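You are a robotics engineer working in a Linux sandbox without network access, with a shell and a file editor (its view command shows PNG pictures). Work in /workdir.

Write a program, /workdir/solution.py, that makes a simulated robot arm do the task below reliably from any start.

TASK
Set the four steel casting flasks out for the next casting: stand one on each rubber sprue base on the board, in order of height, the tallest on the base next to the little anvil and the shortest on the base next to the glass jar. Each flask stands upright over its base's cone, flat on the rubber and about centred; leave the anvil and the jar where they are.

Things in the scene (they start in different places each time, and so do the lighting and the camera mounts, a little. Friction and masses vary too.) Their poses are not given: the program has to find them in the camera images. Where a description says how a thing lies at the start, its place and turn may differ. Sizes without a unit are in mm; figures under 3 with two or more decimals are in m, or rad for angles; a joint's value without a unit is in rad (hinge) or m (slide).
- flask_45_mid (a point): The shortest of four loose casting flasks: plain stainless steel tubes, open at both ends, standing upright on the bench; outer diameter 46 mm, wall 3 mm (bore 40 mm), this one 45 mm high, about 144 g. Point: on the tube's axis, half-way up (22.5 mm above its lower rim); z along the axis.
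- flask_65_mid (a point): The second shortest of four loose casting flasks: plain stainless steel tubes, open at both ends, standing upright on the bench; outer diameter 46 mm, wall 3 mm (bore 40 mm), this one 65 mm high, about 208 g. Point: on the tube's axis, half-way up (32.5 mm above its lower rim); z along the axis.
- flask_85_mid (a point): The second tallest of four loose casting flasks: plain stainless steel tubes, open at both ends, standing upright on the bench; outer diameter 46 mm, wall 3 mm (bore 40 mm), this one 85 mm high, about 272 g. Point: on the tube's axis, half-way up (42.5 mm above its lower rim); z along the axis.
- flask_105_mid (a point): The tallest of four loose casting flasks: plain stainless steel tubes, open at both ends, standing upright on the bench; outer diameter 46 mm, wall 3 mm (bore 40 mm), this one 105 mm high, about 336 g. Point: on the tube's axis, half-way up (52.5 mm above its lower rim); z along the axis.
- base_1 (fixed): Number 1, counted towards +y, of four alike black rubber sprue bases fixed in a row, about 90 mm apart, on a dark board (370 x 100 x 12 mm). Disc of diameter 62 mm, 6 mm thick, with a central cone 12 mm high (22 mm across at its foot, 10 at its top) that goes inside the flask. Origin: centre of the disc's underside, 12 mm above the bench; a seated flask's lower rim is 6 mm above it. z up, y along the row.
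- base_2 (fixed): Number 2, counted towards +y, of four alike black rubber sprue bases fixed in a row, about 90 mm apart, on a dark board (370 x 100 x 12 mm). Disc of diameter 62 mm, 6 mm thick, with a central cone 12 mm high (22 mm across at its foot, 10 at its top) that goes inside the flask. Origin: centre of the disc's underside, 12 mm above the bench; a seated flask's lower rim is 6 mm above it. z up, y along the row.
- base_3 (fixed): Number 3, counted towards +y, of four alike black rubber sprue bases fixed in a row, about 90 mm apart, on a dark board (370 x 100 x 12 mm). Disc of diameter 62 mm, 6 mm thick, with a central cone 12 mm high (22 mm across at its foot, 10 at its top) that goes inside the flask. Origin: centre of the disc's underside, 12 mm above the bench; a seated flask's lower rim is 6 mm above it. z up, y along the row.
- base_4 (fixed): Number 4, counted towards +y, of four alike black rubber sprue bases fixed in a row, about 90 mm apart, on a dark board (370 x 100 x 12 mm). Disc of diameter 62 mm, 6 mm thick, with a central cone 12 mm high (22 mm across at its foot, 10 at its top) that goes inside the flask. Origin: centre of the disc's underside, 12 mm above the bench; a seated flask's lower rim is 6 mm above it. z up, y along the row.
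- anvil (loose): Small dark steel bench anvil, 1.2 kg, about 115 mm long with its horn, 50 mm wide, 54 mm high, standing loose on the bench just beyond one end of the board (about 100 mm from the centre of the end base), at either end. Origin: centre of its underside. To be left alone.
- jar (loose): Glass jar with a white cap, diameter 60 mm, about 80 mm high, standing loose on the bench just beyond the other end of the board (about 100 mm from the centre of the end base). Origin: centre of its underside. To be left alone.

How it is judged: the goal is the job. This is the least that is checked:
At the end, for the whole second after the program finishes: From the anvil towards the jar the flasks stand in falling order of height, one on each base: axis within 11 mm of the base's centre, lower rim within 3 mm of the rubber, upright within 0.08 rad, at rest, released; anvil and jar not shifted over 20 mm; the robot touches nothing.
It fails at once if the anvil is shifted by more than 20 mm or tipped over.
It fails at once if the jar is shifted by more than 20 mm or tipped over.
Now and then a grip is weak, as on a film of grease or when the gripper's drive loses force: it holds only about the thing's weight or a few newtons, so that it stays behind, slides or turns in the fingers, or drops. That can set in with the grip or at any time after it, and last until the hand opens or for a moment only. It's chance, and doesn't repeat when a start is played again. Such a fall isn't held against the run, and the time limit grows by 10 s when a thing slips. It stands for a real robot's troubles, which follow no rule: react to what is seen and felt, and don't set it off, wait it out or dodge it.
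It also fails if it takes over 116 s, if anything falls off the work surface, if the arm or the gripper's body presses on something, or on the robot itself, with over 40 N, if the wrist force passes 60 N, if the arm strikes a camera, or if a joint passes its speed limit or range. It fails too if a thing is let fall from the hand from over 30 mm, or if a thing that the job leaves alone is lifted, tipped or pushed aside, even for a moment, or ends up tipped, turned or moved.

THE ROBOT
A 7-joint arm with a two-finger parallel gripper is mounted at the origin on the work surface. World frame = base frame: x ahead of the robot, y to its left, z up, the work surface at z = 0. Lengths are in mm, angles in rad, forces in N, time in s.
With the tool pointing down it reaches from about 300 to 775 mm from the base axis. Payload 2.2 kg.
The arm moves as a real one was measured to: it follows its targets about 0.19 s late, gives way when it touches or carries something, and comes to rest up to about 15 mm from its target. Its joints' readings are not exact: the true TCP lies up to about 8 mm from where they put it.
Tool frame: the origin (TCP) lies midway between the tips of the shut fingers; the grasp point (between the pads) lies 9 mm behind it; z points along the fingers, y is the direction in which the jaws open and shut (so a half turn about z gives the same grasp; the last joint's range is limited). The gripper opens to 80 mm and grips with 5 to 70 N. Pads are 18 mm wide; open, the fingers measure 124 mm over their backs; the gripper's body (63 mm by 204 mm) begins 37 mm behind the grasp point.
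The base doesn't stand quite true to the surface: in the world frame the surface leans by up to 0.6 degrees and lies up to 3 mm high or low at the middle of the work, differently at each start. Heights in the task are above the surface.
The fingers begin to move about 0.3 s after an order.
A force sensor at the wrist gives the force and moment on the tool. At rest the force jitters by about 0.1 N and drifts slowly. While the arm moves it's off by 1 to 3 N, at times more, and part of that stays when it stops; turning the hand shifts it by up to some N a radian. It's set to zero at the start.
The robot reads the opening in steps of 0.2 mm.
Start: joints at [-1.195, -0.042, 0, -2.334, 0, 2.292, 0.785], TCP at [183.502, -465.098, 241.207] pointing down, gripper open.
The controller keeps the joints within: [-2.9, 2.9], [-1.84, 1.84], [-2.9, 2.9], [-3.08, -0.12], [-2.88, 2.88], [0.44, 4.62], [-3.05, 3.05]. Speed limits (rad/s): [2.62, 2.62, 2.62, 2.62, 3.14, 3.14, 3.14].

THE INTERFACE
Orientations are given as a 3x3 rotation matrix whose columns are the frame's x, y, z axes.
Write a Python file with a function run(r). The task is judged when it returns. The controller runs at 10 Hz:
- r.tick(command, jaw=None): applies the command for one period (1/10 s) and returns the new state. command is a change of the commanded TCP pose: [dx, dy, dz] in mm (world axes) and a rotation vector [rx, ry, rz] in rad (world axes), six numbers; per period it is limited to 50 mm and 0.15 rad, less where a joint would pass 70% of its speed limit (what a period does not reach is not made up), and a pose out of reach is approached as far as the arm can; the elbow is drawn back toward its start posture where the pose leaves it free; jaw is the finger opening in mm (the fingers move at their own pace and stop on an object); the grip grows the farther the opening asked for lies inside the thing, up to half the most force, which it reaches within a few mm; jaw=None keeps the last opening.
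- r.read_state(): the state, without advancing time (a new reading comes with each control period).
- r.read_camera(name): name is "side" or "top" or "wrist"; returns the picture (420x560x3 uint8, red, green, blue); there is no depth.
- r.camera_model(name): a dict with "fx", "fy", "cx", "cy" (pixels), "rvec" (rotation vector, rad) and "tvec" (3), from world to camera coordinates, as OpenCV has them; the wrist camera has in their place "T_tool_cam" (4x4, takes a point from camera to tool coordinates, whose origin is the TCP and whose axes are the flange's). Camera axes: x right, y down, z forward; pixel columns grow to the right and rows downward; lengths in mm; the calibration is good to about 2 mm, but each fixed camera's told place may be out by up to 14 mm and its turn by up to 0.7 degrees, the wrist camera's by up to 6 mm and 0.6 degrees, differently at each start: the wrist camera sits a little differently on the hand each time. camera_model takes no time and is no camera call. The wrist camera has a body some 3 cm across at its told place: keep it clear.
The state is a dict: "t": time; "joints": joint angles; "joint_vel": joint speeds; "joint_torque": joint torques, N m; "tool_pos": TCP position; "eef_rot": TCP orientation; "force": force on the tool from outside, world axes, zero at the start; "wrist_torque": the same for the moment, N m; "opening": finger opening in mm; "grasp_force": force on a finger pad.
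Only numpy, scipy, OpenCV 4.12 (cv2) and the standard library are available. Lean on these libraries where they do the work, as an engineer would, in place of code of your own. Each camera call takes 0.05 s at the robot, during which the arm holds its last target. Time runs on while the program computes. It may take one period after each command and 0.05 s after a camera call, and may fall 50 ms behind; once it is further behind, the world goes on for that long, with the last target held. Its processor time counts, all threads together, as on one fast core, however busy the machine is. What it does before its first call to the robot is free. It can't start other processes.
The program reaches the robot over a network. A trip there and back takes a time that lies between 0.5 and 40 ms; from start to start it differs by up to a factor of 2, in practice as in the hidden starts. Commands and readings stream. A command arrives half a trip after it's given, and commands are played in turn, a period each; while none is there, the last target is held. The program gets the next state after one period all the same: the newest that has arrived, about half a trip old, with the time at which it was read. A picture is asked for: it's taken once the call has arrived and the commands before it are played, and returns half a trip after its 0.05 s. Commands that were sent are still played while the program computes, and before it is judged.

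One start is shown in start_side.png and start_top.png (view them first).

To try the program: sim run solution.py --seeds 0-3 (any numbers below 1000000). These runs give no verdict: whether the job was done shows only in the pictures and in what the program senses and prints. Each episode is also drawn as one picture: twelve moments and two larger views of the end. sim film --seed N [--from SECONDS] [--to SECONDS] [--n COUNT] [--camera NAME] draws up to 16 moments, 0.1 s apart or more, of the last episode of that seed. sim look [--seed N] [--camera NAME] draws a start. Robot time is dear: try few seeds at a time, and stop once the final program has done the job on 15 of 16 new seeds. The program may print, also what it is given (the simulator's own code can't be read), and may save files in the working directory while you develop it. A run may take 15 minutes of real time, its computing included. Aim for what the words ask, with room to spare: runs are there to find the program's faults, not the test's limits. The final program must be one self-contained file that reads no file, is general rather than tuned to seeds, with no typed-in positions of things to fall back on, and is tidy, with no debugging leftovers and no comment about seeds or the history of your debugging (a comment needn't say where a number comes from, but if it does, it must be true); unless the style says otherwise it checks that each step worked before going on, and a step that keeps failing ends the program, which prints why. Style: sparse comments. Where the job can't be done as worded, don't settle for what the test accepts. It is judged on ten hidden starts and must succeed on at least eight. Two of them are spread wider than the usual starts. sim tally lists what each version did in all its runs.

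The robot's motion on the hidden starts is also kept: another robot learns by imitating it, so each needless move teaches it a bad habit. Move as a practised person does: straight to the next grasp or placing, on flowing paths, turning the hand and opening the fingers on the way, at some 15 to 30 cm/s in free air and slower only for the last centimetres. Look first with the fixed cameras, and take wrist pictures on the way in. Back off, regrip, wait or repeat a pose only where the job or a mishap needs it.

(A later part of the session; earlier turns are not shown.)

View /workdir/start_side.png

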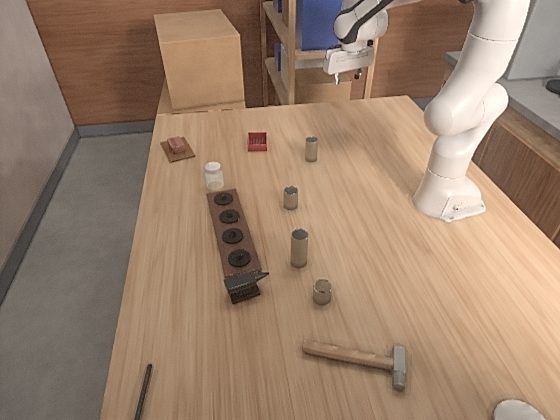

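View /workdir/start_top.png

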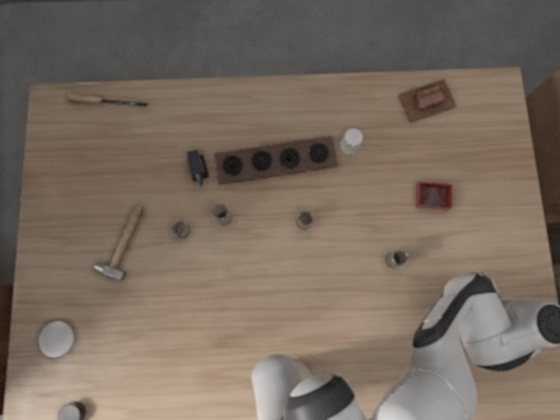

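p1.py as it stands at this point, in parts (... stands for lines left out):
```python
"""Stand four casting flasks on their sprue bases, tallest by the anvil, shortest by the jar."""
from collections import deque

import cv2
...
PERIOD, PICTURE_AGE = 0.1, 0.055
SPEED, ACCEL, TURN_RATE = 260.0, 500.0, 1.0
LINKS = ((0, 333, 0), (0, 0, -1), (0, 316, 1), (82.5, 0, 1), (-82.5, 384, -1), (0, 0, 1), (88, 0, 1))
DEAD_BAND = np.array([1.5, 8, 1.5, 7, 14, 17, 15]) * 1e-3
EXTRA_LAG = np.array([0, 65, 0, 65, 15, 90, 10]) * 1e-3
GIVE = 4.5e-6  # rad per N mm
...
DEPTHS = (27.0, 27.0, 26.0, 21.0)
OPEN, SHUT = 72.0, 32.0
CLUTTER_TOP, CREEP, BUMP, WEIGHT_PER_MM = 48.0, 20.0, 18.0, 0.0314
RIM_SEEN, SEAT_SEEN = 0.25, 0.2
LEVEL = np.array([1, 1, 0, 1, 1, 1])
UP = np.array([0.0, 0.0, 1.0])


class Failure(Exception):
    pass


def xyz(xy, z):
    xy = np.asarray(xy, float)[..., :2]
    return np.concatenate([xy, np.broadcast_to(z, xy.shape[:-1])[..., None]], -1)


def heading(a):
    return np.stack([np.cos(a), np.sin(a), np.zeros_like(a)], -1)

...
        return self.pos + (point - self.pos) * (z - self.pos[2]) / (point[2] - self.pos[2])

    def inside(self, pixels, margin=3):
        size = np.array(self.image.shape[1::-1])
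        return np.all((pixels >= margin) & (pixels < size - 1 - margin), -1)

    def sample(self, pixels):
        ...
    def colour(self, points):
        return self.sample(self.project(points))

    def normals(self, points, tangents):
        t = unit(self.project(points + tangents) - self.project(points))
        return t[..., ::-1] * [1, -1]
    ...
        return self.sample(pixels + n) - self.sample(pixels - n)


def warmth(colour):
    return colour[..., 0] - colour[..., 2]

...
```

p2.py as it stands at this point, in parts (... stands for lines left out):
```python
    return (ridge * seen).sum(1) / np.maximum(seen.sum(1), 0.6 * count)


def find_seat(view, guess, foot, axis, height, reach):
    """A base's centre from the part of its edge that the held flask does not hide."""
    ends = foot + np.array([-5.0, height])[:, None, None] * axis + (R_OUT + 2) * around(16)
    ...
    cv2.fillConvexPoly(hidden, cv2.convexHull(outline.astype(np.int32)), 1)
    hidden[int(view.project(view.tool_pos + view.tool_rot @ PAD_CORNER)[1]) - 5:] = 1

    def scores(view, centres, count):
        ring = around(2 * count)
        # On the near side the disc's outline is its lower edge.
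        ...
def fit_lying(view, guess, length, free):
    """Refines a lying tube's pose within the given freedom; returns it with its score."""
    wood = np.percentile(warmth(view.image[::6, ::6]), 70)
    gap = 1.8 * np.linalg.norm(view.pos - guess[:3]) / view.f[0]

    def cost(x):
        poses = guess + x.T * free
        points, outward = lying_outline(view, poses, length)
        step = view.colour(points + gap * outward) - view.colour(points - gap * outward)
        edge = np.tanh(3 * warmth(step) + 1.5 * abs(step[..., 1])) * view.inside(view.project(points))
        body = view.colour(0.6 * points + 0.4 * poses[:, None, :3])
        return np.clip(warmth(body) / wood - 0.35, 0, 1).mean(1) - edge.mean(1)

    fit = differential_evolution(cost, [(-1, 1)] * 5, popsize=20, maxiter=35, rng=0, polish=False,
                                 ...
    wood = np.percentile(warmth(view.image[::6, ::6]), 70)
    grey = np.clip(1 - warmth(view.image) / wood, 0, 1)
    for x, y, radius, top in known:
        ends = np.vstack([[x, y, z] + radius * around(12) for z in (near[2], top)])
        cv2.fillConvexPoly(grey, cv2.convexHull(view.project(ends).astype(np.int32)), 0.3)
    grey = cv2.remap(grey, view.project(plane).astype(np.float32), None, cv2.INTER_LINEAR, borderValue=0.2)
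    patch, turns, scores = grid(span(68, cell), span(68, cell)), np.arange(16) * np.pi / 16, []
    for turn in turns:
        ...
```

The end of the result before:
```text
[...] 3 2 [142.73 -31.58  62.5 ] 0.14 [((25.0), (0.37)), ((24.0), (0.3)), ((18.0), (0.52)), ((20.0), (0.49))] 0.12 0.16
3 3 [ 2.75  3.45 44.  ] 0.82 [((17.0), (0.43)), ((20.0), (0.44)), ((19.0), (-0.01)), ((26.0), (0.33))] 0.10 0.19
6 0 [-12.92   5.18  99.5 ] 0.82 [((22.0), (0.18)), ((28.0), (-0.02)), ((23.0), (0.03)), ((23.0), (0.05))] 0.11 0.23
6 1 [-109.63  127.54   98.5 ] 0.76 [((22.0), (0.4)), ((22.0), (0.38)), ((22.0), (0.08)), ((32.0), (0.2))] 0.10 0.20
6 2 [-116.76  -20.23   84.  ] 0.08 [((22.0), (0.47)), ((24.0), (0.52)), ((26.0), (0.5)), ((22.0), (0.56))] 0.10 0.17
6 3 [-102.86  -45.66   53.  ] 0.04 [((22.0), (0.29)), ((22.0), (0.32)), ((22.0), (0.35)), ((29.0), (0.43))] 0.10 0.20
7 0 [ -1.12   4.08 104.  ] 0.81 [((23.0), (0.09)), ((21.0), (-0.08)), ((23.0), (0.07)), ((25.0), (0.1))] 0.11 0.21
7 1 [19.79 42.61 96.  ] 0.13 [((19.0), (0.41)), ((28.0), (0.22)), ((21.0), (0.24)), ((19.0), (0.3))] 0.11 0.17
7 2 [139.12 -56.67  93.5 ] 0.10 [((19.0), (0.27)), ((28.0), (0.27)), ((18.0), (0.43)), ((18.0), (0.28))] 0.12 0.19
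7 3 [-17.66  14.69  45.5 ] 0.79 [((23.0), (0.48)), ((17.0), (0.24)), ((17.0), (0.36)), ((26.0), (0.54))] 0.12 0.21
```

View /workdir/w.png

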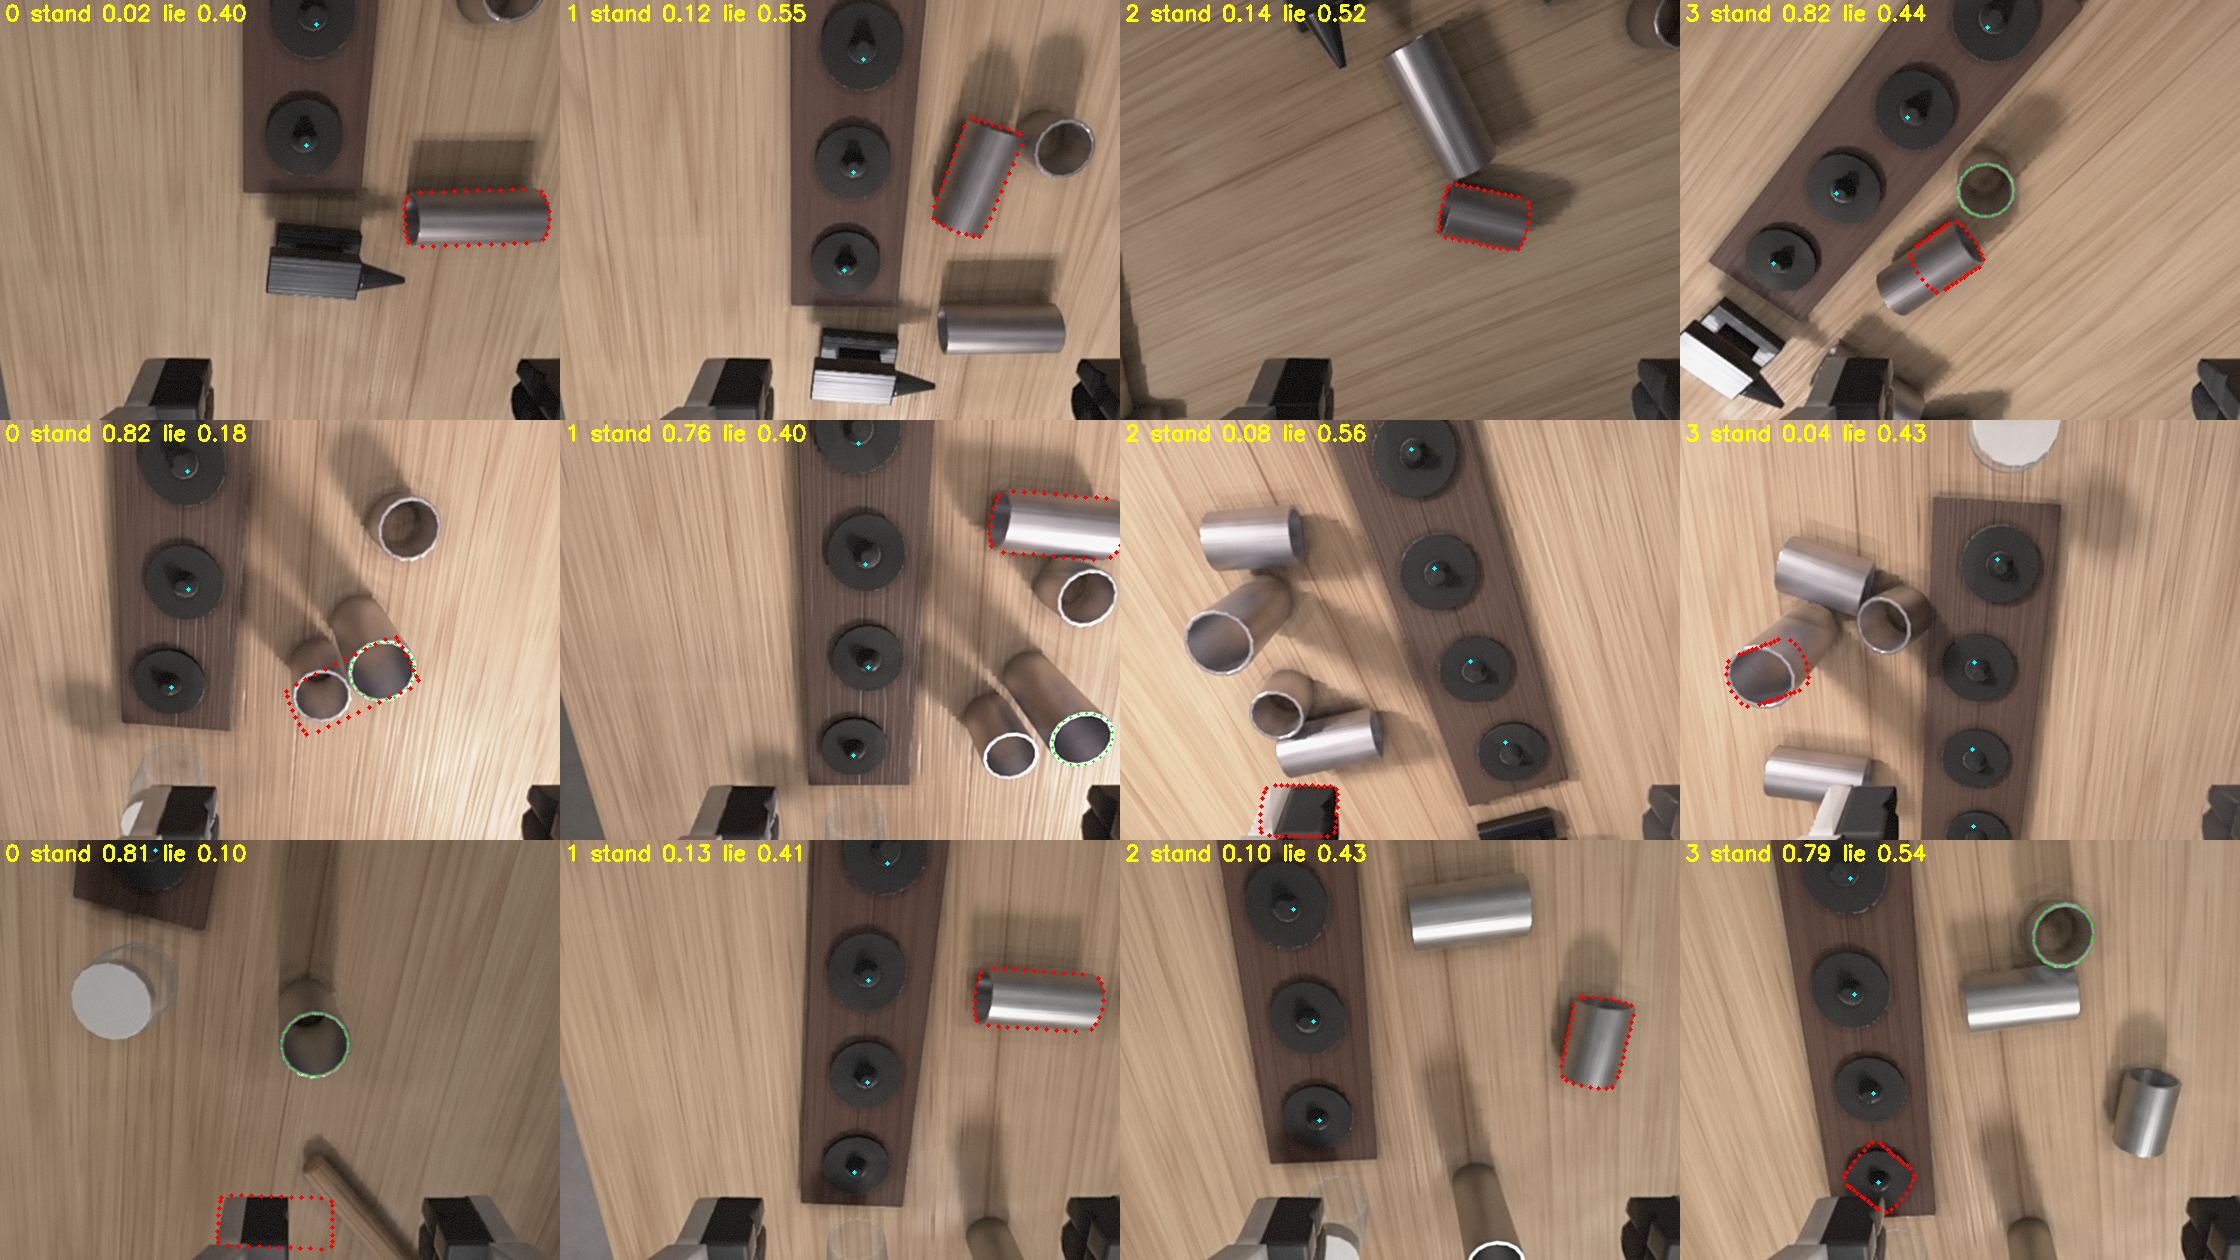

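```bash
cd /workdir; python3 - <<'E'
from ed import *
sub('p1.py','''class Failure(Exception):
    pass
''','''class Failure(Exception):
    """Ends the job."""


class Mishap(Exception):
    """A step went wrong; its flask has to be looked for again."""
''',
"def heading(a)",'''def level(v):
    return np.hypot(v[..., 0], v[..., 1])


def heading(a)''',
"LEVEL = np","LEAN, END_GRIP = np.radians(57), 20.0\nJOINT_RANGE = np.array([[-2.9, -1.84, -2.9, -3.08, -2.88, 0.44, -3.05], [2.9, 1.84, 2.9, -0.12, 2.88, 4.62, 3.05]])\nNOT_Z = np",
"    def normals(self",'''    def cover(self, mask, points, value):
        cv2.fillConvexPoly(mask, cv2.convexHull(self.project(points.reshape(-1, 3)).astype(np.int32)), value)

    def normals(self''',
"        size = np.array(self.image.shape[1::-1])\n        return np.all((pixels >= margin) & (pixels < size - 1 - margin), -1)","        return np.all((pixels >= margin) & (pixels < np.array(self.image.shape[1::-1]) - 1 - margin), -1)",
"def warmth(",'''class WristView(View):
    def __init__(self, image, model, mount, tool_rot, tool_pos):
        super().__init__(image, model, tool_rot @ mount[:3, :3], tool_pos + tool_rot @ mount[:3, 3])
        self.tool_rot, self.tool_pos = tool_rot, tool_pos
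        self.finger_row = int(self.project(self.from_tool(np.array(PAD_CORNER)))[1]) - 5

    def from_tool(self, points):
        return self.tool_pos + points @ self.tool_rot.T

    def shows(self, points):
        pixels = self.project(points)
        return self.inside(pixels) & (pixels[..., 1] < self.finger_row)


def warmth(''',"from collections import deque","from collections import Counter, deque, namedtuple",
"\n\nclass Failure","\n# A held flask's lower end and its axis, in tool coordinates.\nHold = namedtuple(\"Hold\", \"foot axis\")\n\n\nclass Failure")
cut('p2.py',"def find_seat","    def scores(view",'''def slide_in_hand(view, hold, height):
    """How far the held flask has slid down between the fingers, going by its upper rim."""
    slides = np.arange(-5.0, 24.0, 0.5)
    scores = rim_scores(view, view.from_tool(hold.foot + (height - slides[:, None]) * hold.axis), 72)
    return slides[scores.argmax()] if scores.max() > max(scores[slides < 5].max(), 0) + 0.08 else 0.0


def find_seat(view, guess, hold, height, reach):
    """A base's centre from the part of its edge that the held flask does not hide."""
    hidden = np.zeros(view.image.shape[:2], np.uint8)
    ends = hold.foot + np.array([-5.0, height])[:, None, None] * hold.axis + (R_OUT + 2) * around(16)
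    view.cover(hidden, view.from_tool(ends), 1)
    hidden[view.finger_row:] = 1

''')
sub('p2.py',"* view.inside(view.project(points))","* view.shows(points)",
"    gap = 1.8 *","    light = np.percentile(view.image[::6, ::6, 2], 70)\n    gap = 1.8 *",
"        return np.clip(warmth(body) / wood - 0.35, 0, 1).mean(1) - edge.mean(1)","        black = np.maximum(light - np.percentile(body[..., 2], 85, 1) - 0.25, 0)\n        return np.clip(warmth(body) / wood - 0.35, 0, 1).mean(1) + black - edge.mean(1)",
"""        ends = np.vstack([[x, y, z] + radius * around(12) for z in (near[2], top)])
        cv2.fillConvexPoly(grey, cv2.convexHull(view.project(ends).astype(np.int32)), 0.3)
""","""        view.cover(grey, np.array([[x, y, z] + radius * around(12) for z in (near[2], top)]), 0.2)
    grey[view.finger_row:] = 0.2
""")
cut('p3.py',"def jacobian","class Arm",'''def kinematics(joints):
    """TCP, tool rotation, Jacobian and the joints' origins."""
    rot, origin, origins, axes = np.eye(3), np.zeros(3), [], []
    turns = Rotation.from_euler("XZ", np.column_stack([np.array(LINKS)[:, 2] * np.pi / 2, joints])).as_matrix()
    for (a, d, _), turn in zip(LINKS, turns):
        origin = origin + a * rot[:, 0]
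        rot = rot @ turn
        origin = origin + d * rot[:, 2]
        origins.append(origin)
        axes.append(rot[:, 2])
    tcp = origin + TOOL_LENGTH * rot[:, 2]
    jacobian = np.hstack([np.cross(axes, tcp - origins), axes]).T
    return tcp, Rotation.from_matrix(rot) * Rotation.from_euler("z", -np.pi / 4), jacobian, np.array(origins)


def solve_joints(joints, pos, rot):
    """The joints the arm would come to on moving to a pose, or None if they near a limit."""
    for _ in range(25):
        tcp, now, jacobian, _ = kinematics(joints)
        error = np.append(limited(pos - tcp, 80), limited((rot * now.inv()).as_rotvec(), 0.4))
        joints = joints + np.linalg.pinv(jacobian) @ error
        if np.all(abs(error) < [2, 2, 2, 0.01, 0.01, 0.01]):
            return joints if np.all((joints > JOINT_RANGE[0] + 0.2) & (joints < JOINT_RANGE[1] - 0.2)) else None
    return None


''')
sub('p1.py',"DEAD_BAND =","TOOL_LENGTH = 219.6\nDEAD_BAND =")
sub('p3.py','jacobian(self.state["joints"], self.pos)','kinematics(self.state["joints"])[2]',
"        self.want, self.want_rot = pos, rot\n","        self.stride, self.want, self.want_rot = (pos - self.want) * PERIOD / period, pos, rot\n        self.lifts.append(self.state[\"force\"][2])\n",
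"        self.jaw, self.load = None, 0.0\n","        self.jaw, self.load, self.stride = OPEN, 0.0, np.zeros(3)\n        self.lifts = deque([0.0], 9)\n")
cut('p3.py',"        view = View(image, self.model, rot @",None,'''        PICS.append((after["t"], image, pos, rot))  #DBG
        return WristView(image, self.model, self.mount, rot, pos)

    def will_see(self, centre, radius):
        """Whether a circle will be in the wrist picture after the next step."""
        soon = (self.pos + self.want) / 2
        p = (self.rot.inv().apply(centre + radius * around(12) - soon) - self.mount[:3, 3]) @ self.mount[:3, :3]
        return np.mean(np.all(abs(p[:, :2]) < [0.56, 0.42] * p[:, 2:], 1)) > 0.9

    @property
    def holding(self):
        return abs(self.state["opening"] - 2 * R_OUT) < 3.5

    @property
    def firm(self):
        return self.holding and self.state["grasp_force"] > FIRM

    @property
    def bumped(self):
        return np.linalg.norm(self.state["force"]) > BUMP

    @property
    def landed(self):
        return self.lifts[-1] - np.median(self.lifts) > self.load + 3.0

    def brake(self):
        while np.linalg.norm(self.stride) > 9:
            self.step(self.want + self.stride - limited(self.stride, 9))

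    def follow(self, path, gripping=False, guarded=True):
        for t in np.arange(PERIOD, path.times[-1] + PERIOD, PERIOD):
            self.step(*path.at(t))
            if gripping and not self.holding:
                raise Mishap("it slipped out of the fingers")
            if guarded and self.bumped and t > 0.35:
                raise Mishap("the hand met something")

    def line_to(self, pos, rot=None, **checks):
        rot = self.want_rot if rot is None else rot
        self.follow(Path(rounded(np.array([self.want, pos]), []), self.want_rot, rot), **checks)

    def settle(self):
        for _ in range(3):
            self.step()

    def lower(self, lowest):
        """Lowers the held flask until something bears it."""
        while self.pos[2] > lowest and self.want[2] > lowest - 20 and not (self.landed or self.bumped):
            if not self.holding:
                raise Mishap("it slipped out of the fingers")
            pace = min(CREEP + 3 * max(self.want[2] - lowest - 6, 0), 50 - self.stride[2] / PERIOD, 150)
            self.step(self.want - pace * PERIOD * UP, adapt=NOT_Z)

    def grip(self):
        self.jaw = SHUT
        for _ in range(12):
            self.step(adapt=float(self.state["opening"] > 60))
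            if self.state["grasp_force"] > FIRM or self.state["opening"] < 2 * R_OUT - 4:
                break
        if not self.holding:
            raise Mishap("the fingers did not close on it")

    def release(self):
        self.jaw, self.load = OPEN, 0.0
        rest, shut = xyz(self.want, self.pos[2]), self.state["opening"]
        for _ in range(15):
            self.step(rest, adapt=0.0)
            if self.state["opening"] > min(shut + 2, OPEN - 2):
                return
        raise Failure("the fingers do not open")
''')
sub('p1.py',"RIM_SEEN, SEAT_SEEN = 0.25, 0.2","FIRM = 25.0\nRIM_SEEN, SEAT_SEEN, TUBE_SEEN = 0.25, 0.17, 0.25")
cut('p4.py',"def crowding","def arch",'''def crowding(point, yaws, things, hang=None):
    gaps, clear = hand_gaps(point, yaws, things, OPEN, hang)
    gap = np.maximum(gaps, 3 * (point[2] - clear)).min((1, 2))
    return (np.maximum(32 - gap, 0) / 10) ** 2 + 1e3 * ~yaw_allowed(yaws, point)


def hand_room(joints, things, bench):
    """Least distance of the leaning hand and forearm, taken as balls, from the things and the bench."""
    tcp, rot, _, origins = kinematics(joints)
    balls = np.array([(0, y, -78, 32) for y in span(72, 36)] + [(76, -18, -92, 24), (0, 0, -140, 48), (0, 0, -200, 55)]
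                     + [(0, y, z, 11) for y in (-46, 46) for z in (-10, -32)], float)
    centres = np.vstack([tcp + rot.apply(balls[:, :3]), np.linspace(origins[4], origins[3], 5)])
    radii = np.append(balls[:, 3], [80] * 5)
    gaps = np.hypot(np.maximum(level(centres[:, None] - things[:, :3]) - things[:, 2], 0),
                    np.maximum(centres[:, 2:] - things[:, 3], 0)).min(1)
    return (np.minimum(gaps, centres[:, 2] - bench + 5) - radii).min()


def tipping(centre, yaw, length):
    """TCP line and end rotations that tip a lying tube up onto the end that faces along yaw."""
    ahead, hinge = heading(yaw), heading(yaw + np.pi / 2)
    start = Rotation.from_rotvec(-LEAN * hinge) * pointing_down(yaw)
    grasp = centre - (length / 2 - END_GRIP) * ahead + 2 * UP + start.apply([0, 0, 9])
    edge = centre + length / 2 * ahead - R_OUT * UP
    u = np.linspace(0, 1, 40)[:, None]
    turns = Rotation.from_rotvec(u * np.pi / 2 * hinge)
    return edge + turns.apply(grasp - edge) + 7 * u * UP, start, turns[-1] * start


''')
sub('p4.py',"max(np.hypot(*(goal - start)[:2]), 1e-3)","max(level(goal - start), 1e-3)","np.hypot(*(line - start)[:, :2].T)","level(line - start)","np.hypot(*d[:2]), d[2]","level(d), d[2]","np.hypot(*due[:2])","level(due)",
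"goal[2] + enter + 35 + lift","goal[2] + enter + min(distance + 5, 35) + lift","clear + 15","clear + (15 if hang is None else 22)")
cut('p4.py',"class Mishap",None,'''class Scene:
    """Where everything is: first from the fixed cameras, then as the wrist camera corrects it."""

    def __init__(self, robot):
        self.top, side = (View(robot.read_camera(n), robot.camera_model(n)) for n in ("top", "side"))
        self.board = find_board(self.top)
        self.seats, self.anvil, self.jar = find_bases(self.top, self.board)
        shift = register(side, self.seats)
        self.feet = find_flasks(self.top, side, self.board, self.anvil)
        self.bench = 0.0
        self.lying = {}
        self.shift(0.4 * shift)

    def shift(self, by):
        for places in (self.feet, self.seats, self.anvil, self.jar):
            places += by
        self.board[:2] += by[:2]
        self.top.pos = self.top.pos + by
        self.bench += by[2]

    def rim(self, k):
        return self.feet[k] + HEIGHTS[k] * UP

    def on_board(self, points, margin):
        return within(points, self.board, self.board[2], BOARD_W / 2 + margin, BOARD_L / 2 + margin)

    def things(self, without):
        """Everything but one flask, as upright cylinders: x, y, radius, top."""
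        rows = [(*seat[:2], 11, seat[2] + 12) for seat in self.seats]
        for k in set(range(4)) - {without}:
            if k in self.lying:
                pose = self.lying[k]
                rows += [(*(pose[:3] + d * heading(pose[3]))[:2], 27, pose[2] + R_OUT)
                         for d in span(1, 0.5) * (HEIGHTS[k] / 2 - 18)]
            else:
                rows.append((*self.feet[k, :2], R_OUT, self.rim(k)[2]))
        rows += [(*(self.anvil + d * heading(self.board[2]))[:2], 30, self.bench + 56) for d in span(44, 22)]
        return np.array(rows + [(*self.jar[:2], 34, self.bench + 84)])

    def clutter(self, spots):
        """How unlike bare bench the first top picture shows the spots, averaged over the first axis."""
        middle = xyz(spots.reshape(-1, 3).mean(0), 0.0)
        d = self.top.colour(xyz(spots, 25.0)) - np.median(self.top.colour(middle + shifts_xy(120, 12)), 0)
        return 4 * np.maximum(0.5 * abs(d[..., 1]) + 3 * abs(d[..., 0] - d[..., 1]) - 0.15, 0).mean(0)

    def grasp_costs(self, k, point, yaws):
        cost = crowding(point, yaws, self.things(k))
        if point[2] < CLUTTER_TOP:
            spots = grid([-62, -52, -42, 42, 52, 62], span(14, 14)).reshape(-1, 2, 1, 1)
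            cost += self.clutter(point + spots[:, 0] * heading(yaws + np.pi / 2) + spots[:, 1] * heading(yaws))
        return cost

    def free_spots(self, k, near, radius):
        """Places on the bench with nothing within radius, the nearest first."""
        spots, things = xyz(near, self.bench) + shifts_xy(8 * radius, radius / 2), self.things(k)
        spots = spots[((level(spots[:, None] - things[:, :3]) - things[:, 2]).min(1) > radius)
                      & ((xyz(self.board, 0.0) - spots) @ heading(self.board[2]) > BOARD_W / 2 + 0.7 * radius)
                      & (abs(level(spots) - 500) < 160) & (abs(spots[:, 1]) < spots[:, 0])]
        if not len(spots):
            raise Failure("there is no free place on the bench")
        return spots[np.argsort(level(spots - near) + 300 * self.clutter(spots + shifts_xy(radius, radius / 3)[:, None]))]

    def resting(self, pose, length):
        """Centre height and slope of a tube lying at a pose on the bench, the board or the bases."""
        along, across = span(1, 0.08) * length / 2, span(18, 3)
        points = pose[:3] + along[:, None, None] * heading(pose[3]) + across[:, None] * heading(pose[3] + np.pi / 2)
        from_cone = level(points[..., None, :] - self.seats).min(-1)
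        ground = (BOARD_TOP * self.on_board(points, 0) + 6 * (from_cone < R_DISC) + np.clip(22 - 2 * from_cone, 0, 12))
        axis = self.bench + (ground + np.sqrt(R_OUT ** 2 - across ** 2)).max(1)
        slopes = span(0.5, 0.02)
        heights = (axis - slopes[:, None] * along).max(1)
        return heights.min(), slopes[heights.argmin()]

    def find_lying(self, view, k):
        length = HEIGHTS[k]
        known = np.vstack([self.things(k), [(*seat[:2], R_DISC, seat[2]) for seat in self.seats]])
        others = known[4:-4]
        best = None, TUBE_SEEN
        for pose in grey_bars(view, xyz(self.feet[k], self.bench), length, 220, known):
            for free in ((18, 18, 3, 0.4 if length > 50 else 1.6, 0.05), (5, 5, 1.5, 0.12, 0.03)):
                z, pose[4] = self.resting(pose, length)
                pose[:3] = view.slide(pose[:3], z)
                pose, score = fit_lying(view, pose, length, np.array(free))
            print('    bar',pose[:3],'%.2f %.2f'%tuple(pose[3:]),'%.2f'%score)  #DBG
            if score > best[1] and np.all(level(others[:, :3] - pose[:3]) > others[:, 2] + 5):
                best = pose, score
            if best[1] > 2 * TUBE_SEEN:
                break
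        return best[0]


class Job:
    def __init__(self, robot):
        self.scene, self.arm = Scene(robot), Arm(robot)
        self.anchored = False
        self.seated, self.lost = set(), set()
        self.unchecked = None

    def choose(self):
        """The tallest flask that has room, and roomy yaws for taking and setting it, with little turning."""
        scene, options = self.scene, []
        now = yaw_of(self.arm.want_rot, self.arm.want)
        for k in sorted(set(range(4)) - self.seated):
            if k in scene.lying:
                options.append((max(self.lying_grasp(k)[0], ROOMY), k, None, None))
                continue
            yaws, hang = now + span(2.8, 0.1), HEIGHTS[k] - DEPTHS[k]
            take = scene.grasp_costs(k, scene.feet[k] + hang * UP, yaws)
            put = crowding(scene.seats[k] + hang * UP, yaws, np.delete(scene.things(k), k, 0), hang)
            turn = abs(yaws[:, None] - yaws)
            cost = ((take + 0.6 * (yaws - now) ** 2)[:, None] + put + 3 * np.cos(yaws - scene.board[2]) ** 2
                    + 0.8 * turn ** 2 + 1e3 * (turn > 2.8))
            i, j = np.unravel_index(cost.argmin(), cost.shape)
            options.append((max(take[i], put[j], ROOMY), k, yaws[i], yaws[j]))
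        return min(options)[1:]

    def way_out(self):
        """How far the hand must rise before its fingers are clear of the flask between them."""
        things = self.scene.things(None)
        between = level(things[:, :3] - self.arm.want) < 30
        return np.max(things[between, 3] + 4 - self.arm.want[2], initial=0)

    def pick(self, k, yaw):
        """Grips a standing flask, correcting the approach by wrist pictures of its rim."""
        arm, scene, depth = self.arm, self.scene, DEPTHS[k]
        regrip = level(scene.feet[k] - arm.want) < 30
        enter = depth + (12 if regrip else 25 if self.anchored else 45)
        path = arch(arm, scene.rim(k) - depth * UP, pointing_down(yaw), scene.things(k), self.way_out(), enter)
        move = Approach(arm, path, depth + 10)
        while not move.done:
            rim, (aside, above) = scene.rim(k), move.left
            first = above > depth and (aside < 10 or aside < 85 and arm.will_see(rim, R_OUT))
            view = move.step(first, above < depth + 38 and not regrip)
            self.check_seated()
            if arm.bumped and move.t > 0.35:
                raise Mishap("the hand met something on its way in")
            if move.waited > 8:
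                raise Mishap("it is not where it was expected")
            if view:
                found, score = search(rim_scores, view, rim, *((8, 4) if move.fixes else (27, 10)))
                print('  rim',k,'%.1f'%arm.state['t'],np.array(move.left),found,found-rim,'%.2f'%score)  #DBG
                if score > RIM_SEEN:
                    if not self.anchored:
                        scene.shift((found - rim) * [1, 1, 0.5])
                        self.anchored = True
                    scene.feet[k] = found - HEIGHTS[k] * UP
                    move.correct(found - depth * UP)
        arm.grip()
        print('  grip','%.1f'%arm.state['t'],arm.pos-move.goal,arm.state['force'])  #DBG
        arm.load = WEIGHT_PER_MM * HEIGHTS[k]
        # The jaws centre the flask and square it along their own direction.
        foot, axis = arm.rot.inv().apply([scene.feet[k] - arm.pos, UP]) * [1, 0, 1]
        return Hold(foot, unit(axis))

    def carry(self, k, yaw, hold):
        """Takes the held flask to its base and lets go once the rubber bears it."""
        arm, scene, height = self.arm, self.scene, HEIGHTS[k]
        rot = pointing_down(yaw) * Rotation.align_vectors([-UP], [hold.axis])[0]
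        start, things = scene.feet[k].copy(), scene.things(k)
        path = arch(arm, scene.seats[k] - rot.apply(hold.foot), rot, things, DEPTHS[k], 28, hold.foot[2], CREEP)
        move = Approach(arm, path, 20)
        while True:
            seat, (aside, above) = scene.seats[k].copy(), move.left
            over_cone = move.fixes and aside < 8
            scene.feet[k, :2] = (arm.pos + arm.rot.apply(hold.foot))[:2]
            if over_cone and above < 12 and (arm.landed or above < -9) or over_cone and arm.bumped:
                break
            if not arm.holding:
                raise Mishap("it slipped out of the fingers")
            if not (arm.firm or move.fixes) or arm.bumped and move.t > 0.35 or move.waited > 8 or move.overdue > 3:
                print('  WEAK','%.1f'%arm.state['t'],arm.state['grasp_force'],arm.state['force'],move.waited,move.left)  #DBG
                return self.set_down(k, hold, start)
            if move.done:
                move.creep()
                continue
            first = arm.stride[2] < 1 and (aside < 10 or aside < 75 and arm.will_see(seat, R_DISC))
            view = move.step(first and above > 15, 25 < above < 52, NOT_Z if over_cone and above < 10 else 1.0)
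            if view:
                slide = slide_in_hand(view, hold, height)
                hold = Hold(hold.foot - slide * hold.axis, hold.axis)
                found, score = find_seat(view, seat, hold, height, 8 if move.fixes else 22)
                print('  seat',k,'%.1f'%arm.state['t'],np.array(move.left),found,found-seat,'%.2f'%score,'SLIDE %.1f'%slide if slide else '')  #DBG
                if score > SEAT_SEEN:
                    scene.seats[[j for j in range(4) if j not in self.seated]] += found - seat
                    move.correct(found - rot.apply(hold.foot))
        print('  down','%.1f'%arm.state['t'],arm.pos-move.goal,arm.state['force'])  #DBG
        scene.feet[k] = seat
        arm.release()
        self.seated.add(k)
        self.unchecked = k

    def set_down(self, k, hold, start):
        """Stands the held flask on the bench close by, to grip it afresh."""
        arm, scene = self.arm, self.scene
        arm.brake()
        spot = xyz(arm.want, start[2])
        if level(spot - start) > 15 or self.unsteady(start):
            spot = scene.free_spots(k, arm.want, 50)[0]
            path = arch(arm, spot + (hold.foot[2] + 25) * UP, arm.want_rot, scene.things(k),
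                        max(start[2] + hold.foot[2] + 20 - arm.want[2], 0), 0, hold.foot[2], 4 * CREEP)
            arm.follow(path, gripping=True)
        else:
            arm.step()
        arm.lower(spot[2] + hold.foot[2] - 4)
        scene.feet[k] = xyz(arm.pos + arm.rot.apply(hold.foot), spot[2])
        arm.release()

    def unsteady(self, foot):
        """Whether a flask standing here may lean on an edge of the board or of a base."""
        return self.scene.on_board(foot, R_OUT - 4) and level(self.scene.seats - foot).min() > 12

    def note_rim(self, k, rim):
        """Records a standing flask and whether it sits well on its base."""
        self.scene.feet[k] = rim - HEIGHTS[k] * UP
        self.scene.lying.pop(k, None)
        self.lost.discard(k)
        error = self.scene.feet[k] - self.scene.seats[k]
        self.seated.discard(k)
        if level(error) < 7 and abs(error[2]) < 9:
            self.seated.add(k)

    def recheck(self, view, k):
        found, score = search(rim_scores, view, self.scene.rim(k), 12, 8)
        print('  CHECK',k,'%.1f'%self.arm.state['t'],found-self.scene.rim(k),'%.2f'%score)  #DBG
        if score > RIM_SEEN:
            self.note_rim(k, found)
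        else:
            self.lost.add(k)

    def check_seated(self):
        """Looks at the flask just set on its base, once the rising hand has its rim in view."""
        k = self.unchecked
        if k is not None and self.arm.pos[2] > self.scene.rim(k)[2] - 2:
            self.unchecked = None
            self.recheck(self.arm.look(), k)

    def look_down(self, place, z, yaw=None):
        """Brings the wrist camera over a place, the TCP at height z, and takes a picture."""
        arm = self.arm
        middle = np.arctan2(place[1], place[0]) + np.pi / 4
        rot = pointing_down(np.clip(yaw_of(arm.want_rot, place), middle - 2.7, middle + 2.7) if yaw is None else yaw)
        goal = xyz(place + rot.apply([0.3 * z - 55, 18, 0]), z)
        goal[:2] *= np.clip(level(goal), 320, 720) / level(goal)
        corner = xyz(arm.want, max(z, arm.want[2] + 1))
        cuts = [(max(corner[2] - max(arm.want[2], 125), 0), 0.6 * np.linalg.norm(goal - corner))]
        arm.follow(Path(rounded(np.array([arm.want, corner, goal]), cuts), arm.want_rot, rot), guarded=False)
        arm.settle()
        return arm.look()

    def find_again(self, k):
        """Looks from above for a flask that has gone astray, and checks its neighbours."""
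        scene = self.scene
        self.seated.discard(k)
        for z in (200.0, 380.0):
            view = self.look_down(scene.feet[k], z)
            others = set(range(4)) - self.lost - set(scene.lying)
            for j in others:
                if view.shows(scene.rim(j) + R_OUT * around(8)).all():
                    self.recheck(view, j)
            rim, score = find_standing(view, xyz(scene.feet[k], scene.bench), HEIGHTS[k],
                                       [scene.rim(j) for j in others - self.lost])
            print('  FIND',k,'%.1f'%self.arm.state['t'],rim,'%.2f'%score)  #DBG
            if score > RIM_SEEN and (rim[2] - HEIGHTS[k] - scene.bench < 10 or scene.on_board(rim, R_OUT)):
                return self.note_rim(k, rim)
            pose = scene.find_lying(view, k)
            if pose is not None:
                scene.lying[k], scene.feet[k] = pose, xyz(pose, scene.bench)
                return self.lost.discard(k)
        raise Failure(f"the {HEIGHTS[k]:.0f} mm flask is nowhere to be seen")

    def lying_grasp(self, k):
        """Cost, TCP and yaw of the best grasp from above across a lying flask."""
        pose, now = self.scene.lying[k], yaw_of(self.arm.want_rot, self.arm.want)
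        yaws, options = pose[3] + span(2, 1) * np.pi, []
        for offset in span(1, 0.5) * min(HEIGHTS[k] / 2 - 14, 16):
            point = pose[:3] + offset * (heading(pose[3]) + pose[4] * UP) - 6 * UP
            options += [(cost + abs(offset) / 12 + 0.2 * abs(yaw - now) + 1e3 * (abs(yaw - now) > 3), point, yaw)
                        for cost, yaw in zip(self.scene.grasp_costs(k, point, yaws), yaws)]
        return min(options, key=lambda option: option[0])

    def can_tip(self, k, centre, yaw):
        line, start, end = tipping(centre, yaw, HEIGHTS[k])
        joints, things = self.arm.state["joints"], self.scene.things(k)
        halfway = Slerp([0, 1], Rotation.concatenate([start, end]))(0.5)
        if self.scene.on_board(np.array([centre, line[0], line[-1]]), 45).any() or not yaw_allowed(yaw, centre):
            return False
        if np.any(level(things[:, :3] - line[-1]) - things[:, 2] < R_OUT + 20):
            return False
        for pos, rot in ((line[0] + 130 * UP, pointing_down(yaw)), (line[0], start), (line[20], halfway), (line[-1], end)):
            joints = solve_joints(joints, pos, rot)
            if joints is None or hand_room(joints, things, self.scene.bench) < 12:
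                return False
        swept = grid(span(1, 0.2) * (HEIGHTS[k] / 2 + 70), span(100, 20)).reshape(-1, 2, 1)
        return self.scene.clutter(centre + swept[:, 0] * heading(yaw) + swept[:, 1] * heading(yaw + np.pi / 2)) < 0.1

    def move_lying(self, k):
        """Lays a lying flask where there is room to tip it up; returns its centre and the yaw for that."""
        arm, scene = self.arm, self.scene
        pose, (_, point, yaw) = scene.lying[k], self.lying_grasp(k)
        places = ((spot + R_OUT * UP, new) for spot in scene.free_spots(k, point, 80)[:40]
                  for new in sorted(np.arctan2(spot[1], spot[0]) + np.array([-1.6, -1.1, -0.6, 0.6, 1.1, 1.6]),
                                    key=lambda new: abs(new - yaw)) if abs(new - yaw) < 3)
        centre, new = next((place for place in places if self.can_tip(k, *place)), (None, None))
        if centre is None:
            raise Failure("there is no room to stand the fallen flask up")
        print('  MOVE','%.1f'%arm.state['t'],point,yaw,centre,new)  #DBG
        rot = Rotation.from_rotvec(-pose[4] * heading(pose[3] + np.pi / 2)) * pointing_down(yaw)
        arm.follow(arch(arm, point, rot, scene.things(k), 0, 50))
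        arm.grip()
        arm.load = WEIGHT_PER_MM * HEIGHTS[k]
        middle = arm.rot.inv().apply(pose[:3] - arm.pos) * [1, 0, 1]
        goal = centre - pointing_down(new).apply(middle)
        things = scene.things(k) + [0, 0, HEIGHTS[k] / 2, 0]
        leave = np.max(things[level(things[:, :3] - point) < things[:, 2] + 40, 3], initial=20) + 5
        arm.follow(arch(arm, goal + 8 * UP, pointing_down(new), things, leave, 20, R_OUT, CREEP), gripping=True)
        arm.lower(goal[2] - 8)
        centre = xyz(arm.pos + arm.rot.apply(middle), centre[2])
        arm.release()
        return centre, new

    def stand_up(self, k):
        """Grips a lying flask by one end with the hand leaning and tips it up onto the other."""
        arm, scene = self.arm, self.scene
        yaw = self.lying_grasp(k)[2]
        pose = scene.find_lying(self.look_down(scene.feet[k], 160.0, yaw), k)
        if pose is None:
            raise Mishap("it no longer lies where it did")
        scene.lying[k] = pose
        yaws = [y for y in pose[3] + span(2, 1) * np.pi if abs(y - yaw) < 2 and self.can_tip(k, pose[:3], y)]
        centre, yaw = (pose[:3], yaws[0]) if yaws else self.move_lying(k)
        scene.feet[k] = xyz(centre, scene.bench)
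        line, start, end = tipping(centre, yaw, HEIGHTS[k])
        print('  TIP','%.1f'%arm.state['t'],centre,yaw,bool(yaws))  #DBG
        arm.follow(arch(arm, line[0], start, scene.things(k), 0 if yaws else 20, 50 if yaws else 15))
        arm.grip()
        arm.load = WEIGHT_PER_MM * HEIGHTS[k]
        arm.follow(Path(line, start, end, np.linspace(0, 1, len(line))), gripping=True)
        arm.lower(line[-1, 2] - 16)
        print('  UP','%.1f'%arm.state['t'],arm.pos-line[-1],arm.state['force'],arm.state['joints'])  #DBG
        scene.feet[k] = xyz(arm.pos + arm.rot.apply([0, 0, -9]), scene.bench)
        del scene.lying[k]
        arm.release()
        arm.line_to(scene.rim(k) + 30 * UP, pointing_down(yaw))

    def abandon(self, k):
        """Stops after a mishap and frees the hand, first lowering a flask that is still in it."""
        arm = self.arm
        if arm.bumped:
            arm.step(arm.pos, adapt=0.0)
            arm.step()
        if arm.load:
            self.scene.feet[k, :2] = arm.pos[:2]
        arm.brake()
        if arm.load and arm.holding:
            with suppress(Mishap):
                arm.lower(self.scene.bench + 12)
        if arm.state["grasp_force"] > 1:
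            arm.release()
        arm.jaw, arm.load = OPEN, 0.0
        self.scene.lying.pop(k, None)
        self.lost |= {k, self.unchecked} - {None}
        self.unchecked = None

    def withdraw(self):
        arm = self.arm
        path = Path(rounded(np.array([arm.want, arm.want + 80 * UP]), []), arm.want_rot, arm.want_rot)
        for t in np.arange(PERIOD, path.times[-1] + PERIOD, PERIOD):
            arm.step(*path.at(t))
            self.check_seated()

    def run(self):
        tries = Counter()
        while self.lost or len(self.seated) < 4:
            if self.lost:
                k = min(self.lost)
                tries[k] += 1
                self.find_again(k)
            else:
                k, take, put = self.choose()
                tries[k] += 1
                print('flask',k,self.scene.feet[k],take and '%.2f %.2f'%(take,put))  #DBG
                try:
                    if k in self.scene.lying:
                        self.stand_up(k)
                    else:
                        hold = self.pick(k, take)
                        if tries[k] > 1 and self.unsteady(self.scene.feet[k]):
                            self.set_down(k, hold, self.scene.feet[k])
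                        else:
                            self.carry(k, put, hold)
                except Mishap as mishap:
                    print(f"The {HEIGHTS[k]:.0f} mm flask: {mishap}.")
                    self.abandon(k)
                if len(self.seated) == 4 and not self.lost:
                    self.withdraw()
            if tries[k] > MAX_TRIES and (k in self.lost or k not in self.seated):
                raise Failure(f"the {HEIGHTS[k]:.0f} mm flask keeps going wrong")


def run(r):
    cv2.setNumThreads(1)
    np.set_printoptions(precision=1,suppress=True,linewidth=160)  #DBG
    try:
        Job(r).run()
        print("All four flasks stand on their bases.")
    except Failure as failure:
        print(f"Stopped: {failure}.")
    finally:  #DBG
        import pickle;pickle.dump(dict(L=LOG,P=PICS,D=DBG),open('data/last.pkl','wb'))  #DBG
''')
cut('p4.py',"class Approach","class Scene",'''class Approach:
    """Runs a path whose goal wrist pictures correct on the way; it passes the gate height only after a fix."""

    def __init__(self, arm, path, gate):
        self.arm, self.path, self.goal = arm, path, path.line[-1].copy()
        self.t, self.shift, self.drift = 0.0, np.zeros(3), np.zeros(3)
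        self.gate_time = path.times[np.flatnonzero(path.line[:, 2] >= self.goal[2] + gate)[-1]]
        self.fixes, self.waited, self.just_looked = 0, 0, False

    @property
    def overdue(self):
        return self.t - self.path.times[-1]

    @property
    def done(self):
        return self.overdue >= 0

    @property
    def left(self):
        """Level distance and height of the hand from the goal."""
        d = self.arm.pos - self.goal
        return level(d), d[2]

    def correct(self, goal):
        self.goal, self.fixes = goal, self.fixes + 1

    def step(self, first_due, second_due, adapt=1.0):
        """Moves on by a period; returns a wrist picture if the next of the two fixes is due."""
        look = self.just_looked = (first_due, second_due, False)[self.fixes] and not self.just_looked
        owed = self.goal - self.path.line[-1] - self.shift
        self.drift += limited(limited(0.6 * owed, 8) - self.drift, 4)
        self.shift = self.shift + self.drift
        # A picture holds up the stream of commands, so the step before it is longer.
        dt = PERIOD * (1.4 if look else 1.0)
        if self.t <= self.gate_time and not (self.fixes and level(owed) < 8):
            self.waited += self.gate_time - self.t < dt
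            dt = min(dt, 0.6 * (self.gate_time - self.t))
        self.t += dt
        pos, rot = self.path.at(self.t)
        self.arm.step(pos + self.shift, rot, adapt, 2 * PERIOD if look else PERIOD)
        return self.arm.look() if look else None

    def creep(self):
        self.t += PERIOD
        self.arm.step(xyz(self.goal, self.arm.want[2] - CREEP * PERIOD), adapt=NOT_Z)


''')
sub('p1.py',"FIRM = 25.0","FIRM, ROOMY, MAX_TRIES = 25.0, 7.0, 10","namedtuple\n","namedtuple\nfrom contextlib import suppress\n")
E
bash go.sh 0 1 4
```

```text
seed 0: ran (33.55 s, 0.28 s of it while the program computed)
  peaks (forces smoothed over 0.04 s; joint_speed as a share of its limit): {'wrist_N': 20.78, 'joint_speed': 0.36}
  printed:
    flask 0 [477.4  26.5   0. ] -1.50 -1.70
      rim 0 3.1 [ 36.1 108.3] [478.   18.2 109.5] [ 0.6 -8.3  4.5] 0.90
      rim 0 3.7 [ 6.4 33.6] [478.2  21.4 110.5] [0.2 3.2 1. ] 0.95
      grip 4.9 [-0.2 -1.4  0.9] [-0.4 -0.6  3.4]
      seat 0 6.3 [31.1 50. ] [636.  -87.9  20.2] [4.8 1.  0. ] 0.47 
      seat 0 6.6 [ 8.  36.2] [634.2 -88.4  20.2] [-1.8 -0.5  0. ] 0.52 
      down 9.0 [-1.9 -0.9  3.5] [-8.  -0.2 17.3]
    flask 1 [461.8 -90.5   2.2] -1.70 -1.70
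      CHECK 0 10.1 [-5.4  0.5  2.5] 0.92
      rim 1 10.9 [20.  74.6] [466.  -91.8  88.2] [ 4.2 -1.3  1. ] 0.87
      rim 1 11.2 [ 3.4 48.4] [464.6 -90.6  89.8] [-1.4  1.2  1.5] 0.92
      grip 12.5 [1.  0.8 2.6] [ 0.9 -0.3  1.3]
      seat 1 14.0 [27.7 50.5] [651.8   1.1  20.2] [1.5 3.  0. ] 0.41 
      seat 1 14.3 [ 6.3 35.8] [649.8  -0.1  20.2] [-2.  -1.2  0. ] 0.52 
      down 14.9 [-1.8  1.   4.3] [-2.8  0.   3.8]
    flask 2 [557.8 247.    2.2] -0.60 -1.60
      CHECK 1 16.0 [-1.7  3.6  3. ] 0.88
      rim 2 17.4 [14.  70.1] [558.7 249.2  71.8] [0.9 2.2 4.5] 0.74
      rim 2 17.7 [ 5.2 38.1] [558.2 250.5  73.2] [-0.5  1.3  1.5] 0.65
      grip 19.0 [ 0.3 -1.3  1.4] [-1.7 -0.9  1.6]
      seat 2 20.6 [38.4 56.3] [668.9  87.7  20.2] [-1.   2.2  0. ] 0.43 
      seat 2 21.0 [ 3.  34.8] [666.9  87.7  20.2] [-2.  0.  0.] 0.51 
      down 21.5 [-2.4  0.4  5.9] [-2.3 -1.   4.7]
    flask 3 [ 423.2 -340.8    2.2] -1.70 -1.70
      CHECK 2 22.6 [-1.8 -0.4  4. ] 0.89
      rim 3 24.6 [ 46.7 120.2] [ 430.4 -348.    48.8] [ 7.2 -7.2  1.5] 0.79
      rim 3 25.4 [ 4.2 27.3] [ 427.4 -344.7   48.8] [-3.   3.2  0. ] 0.93
      grip 26.5 [-0.8  3.6 -1. ] [ 1.1 -0.2  0.8]
      seat 3 29.5 [34.6 83.1] [678.1 181.   20.2] [ 3.  -0.2  0. ] 0.55 
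      seat 3 30.1 [ 4.9 28.6] [674.6 182.   20.2] [-3.5  1.   0. ] 0.52 
      down 30.6 [-1.5 -1.7  6.3] [-0.1 -0.6  2.7]
      CHECK 3 31.6 [-2.  -3.9  5.5] 0.90
    All four flasks stand on their bases.
seed 0 drawn, picture: /workdir/pics/film_45_0.png
seed 1: ran (39.97 s, 0.28 s of it while the program computed)
  peaks (forces smoothed over 0.04 s; joint_speed as a share of its limit): {'wrist_N': 19.96, 'joint_speed': 0.42}
  printed:
    flask 0 [507.7 341.7   0. ] -0.40 -1.20
      rim 0 4.3 [24.7 98.5] [524.  331.9 105. ] [16.2 -9.8  0. ] 0.74
      rim 0 4.9 [ 5.  28.8] [522.4 333.5 106.5] [-1.5  1.6  1.5] 0.53
      grip 6.0 [ 0.3 -2.3 -0.4] [-0.6  0.7  3.4]
      seat 0 8.1 [27.4 53.2] [683.7  -4.6  18. ] [  4.2 -10.    0. ] 0.31 
      seat 0 8.4 [12.5 39.8] [681.7  -5.6  18. ] [-2. -1.  0.] 0.34 
      down 11.0 [-2.1  0.9  0.5] [-7.7 -0.  16.6]
    flask 1 [494.4  34.    0. ] -1.30 -1.40
      CHECK 0 12.1 [-1.4 -4.1  8. ] 0.31
      rim 1 13.0 [20.5 77.1] [494.7  23.8  83.5] [  0.3 -10.2  -1.5] 0.56
      rim 1 13.4 [ 6.9 35.2] [493.5  25.7  86. ] [-1.2  1.8  2.5] 0.42
      grip 14.6 [-0.5  0.4  1.6] [-0.8  0.3  0.1]
      seat 1 16.0 [28.2 48.9] [666.8  86.7  18. ] [1.2 3.8 0. ] 0.46 
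      seat 1 16.3 [ 5.5 33.8] [666.1  86.   18. ] [-0.8 -0.8  0. ] 0.44 
      down 19.0 [0.4 0.  0.4] [-6.  -0.5 17.4]
    flask 2 [ 415.4 -187.2    0. ] -1.40 -1.40
      CHECK 1 20.1 [-0.8  1.  -2. ] 0.56
      rim 2 21.7 [32.4 81.2] [ 412.9 -199.4   65. ] [ -2.5 -12.2   0. ] 0.59
      rim 2 22.2 [ 4.6 38.3] [ 411.3 -197.2   65.5] [-1.7  2.2  0.5] 0.51
      grip 23.4 [0.8 1.5 2.9] [-1.1  0.5  2.7]
      seat 2 25.8 [33.5 79.1] [655.2 176.8  18. ] [0.2 1.2 0. ] 0.53 
      seat 2 26.4 [ 3.  27.3] [653.9 176.3  18. ] [-1.2 -0.5  0. ] 0.47 
      down 28.9 [-0.1 -2.4 -0.4] [-7.  -2.9 17.4]
    flask 3 [573.4  16.7   0. ] 0.00 -1.20
      CHECK 2 29.9 [-0.8 -4.  -1. ] 0.67
      rim 3 31.2 [51.2 92.9] [579.1   9.6  44.5] [ 5.7 -7.1 -0.5] 0.75
      rim 3 31.9 [ 3.8 33.6] [577.2  13.1  46. ] [-1.9  3.5  1.5] 0.72
      grip 33.1 [-0.2  0.3  2.3] [0.5 2.1 1. ]
      seat 3 35.2 [25.2 54.1] [639.1 266.3  18. ] [0.2 2.5 0. ] 0.55 
      seat 3 35.5 [ 4.4 35. ] [639.1 265.1  18. ] [ 0.  -1.2  0. ] 0.45 
      down 37.0 [-1.  -0.1  1.4] [-3.  -1.8  6.6]
      CHECK 3 38.0 [-1.3 -1.1  0.5] 0.69
    All four flasks stand on their bases.
seed 1 drawn, picture: /workdir/pics/film_46_1.png
seed 4: ran (35.4 s, 0.31 s of it while the program computed)
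  peaks (forces smoothed over 0.04 s; joint_speed as a share of its limit): {'wrist_N': 19.76, 'joint_speed': 0.39}
  printed:
    flask 0 [560.  235.9   0. ] -1.50 -1.70
      rim 0 4.0 [ 26.8 100.3] [568.6 234.7 109. ] [ 8.7 -1.2  4. ] 0.94
      rim 0 4.6 [ 5.3 29.5] [568.7 236.1 110.5] [0.  1.4 1.5] 0.93
      grip 5.7 [-0.5 -2.  -0.6] [-0.5 -0.1  3. ]
      seat 0 8.1 [27.6 53.1] [ 663.6 -200.    20. ] [ 7.5 -6.5  0. ] 0.48 
      seat 0 8.4 [10.8 39.1] [ 661.8 -200.    20. ] [-1.8  0.   0. ] 0.46 
      down 11.0 [-0.8  1.3  3.9] [-6.1  2.8 17.3]
    flask 1 [ 407.1 -158.3    2. ] -1.70 -1.70
      CHECK 0 12.1 [-4.6  4.1  1.5] 0.94
      rim 1 13.2 [22.3 79.1] [ 410.6 -169.5   89. ] [  3.5 -11.2   2. ] 0.78
      rim 1 13.6 [ 8.4 41.3] [ 409.2 -167.4   90.5] [-1.4  2.1  1.5] 0.89
      grip 14.8 [ 0.1 -0.   2.7] [-0.8  1.   1.9]
      seat 1 16.5 [34.9 55.5] [ 673.7 -105.7   20. ] [1.8 2.8 0. ] 0.49 
      seat 1 16.8 [ 9.2 38.1] [ 673.  -106.9   20. ] [-0.8 -1.2  0. ] 0.47 
      down 19.2 [-0.5  0.7  5.6] [-6.6  2.5 17.6]
    flask 2 [445.7  89.    2. ] -1.70 -1.70
      CHECK 1 20.3 [-4.8  2.3  1.5] 0.90
      rim 2 21.5 [26.6 77.3] [447.6  84.6  68.5] [ 1.9 -4.5  1.5] 0.86
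      rim 2 21.9 [ 2.8 41.2] [446.4  87.1  70. ] [-1.2  2.5  1.5] 0.92
      grip 23.1 [ 0.8 -1.3  2. ] [-0.2  0.6  0.1]
      seat 2 24.9 [23.7 51.3] [696.8 -19.9  20. ] [-1.2  2.5  0. ] 0.46 
      seat 2 25.2 [ 4.9 29.5] [695.8 -19.4  20. ] [-1.   0.5  0. ] 0.48 
      down 26.7 [-1.1 -1.7 -0.3] [-4.8  1.3 12.3]
    flask 3 [555.1   4.4   2. ] -1.10 -1.60
      CHECK 2 27.8 [-3.9 -0.7  1. ] 0.90
      rim 3 28.5 [39.2 71.9] [558.   -0.8  48. ] [ 2.8 -5.2  1. ] 0.77
      rim 3 29.0 [ 5.  32.4] [557.5   1.2  50. ] [-0.4  2.   2. ] 0.85
      grip 30.1 [-0.2  0.1  2.1] [0.  0.2 0.2]
      seat 3 31.4 [33.4 49.7] [710.9  73.7  20. ] [0.  3.5 0. ] 0.42 
      seat 3 31.7 [ 7.7 33.1] [709.9  72.2  20. ] [-1.  -1.5  0. ] 0.45 
      down 32.5 [-1.3 -0.5  3.3] [-6.3  0.6 10.3]
      CHECK 3 33.5 [-1.4 -1.1  2.5] 0.87
    All four flasks stand on their bases.
seed 4 drawn, picture: /workdir/pics/film_47_4.png
```

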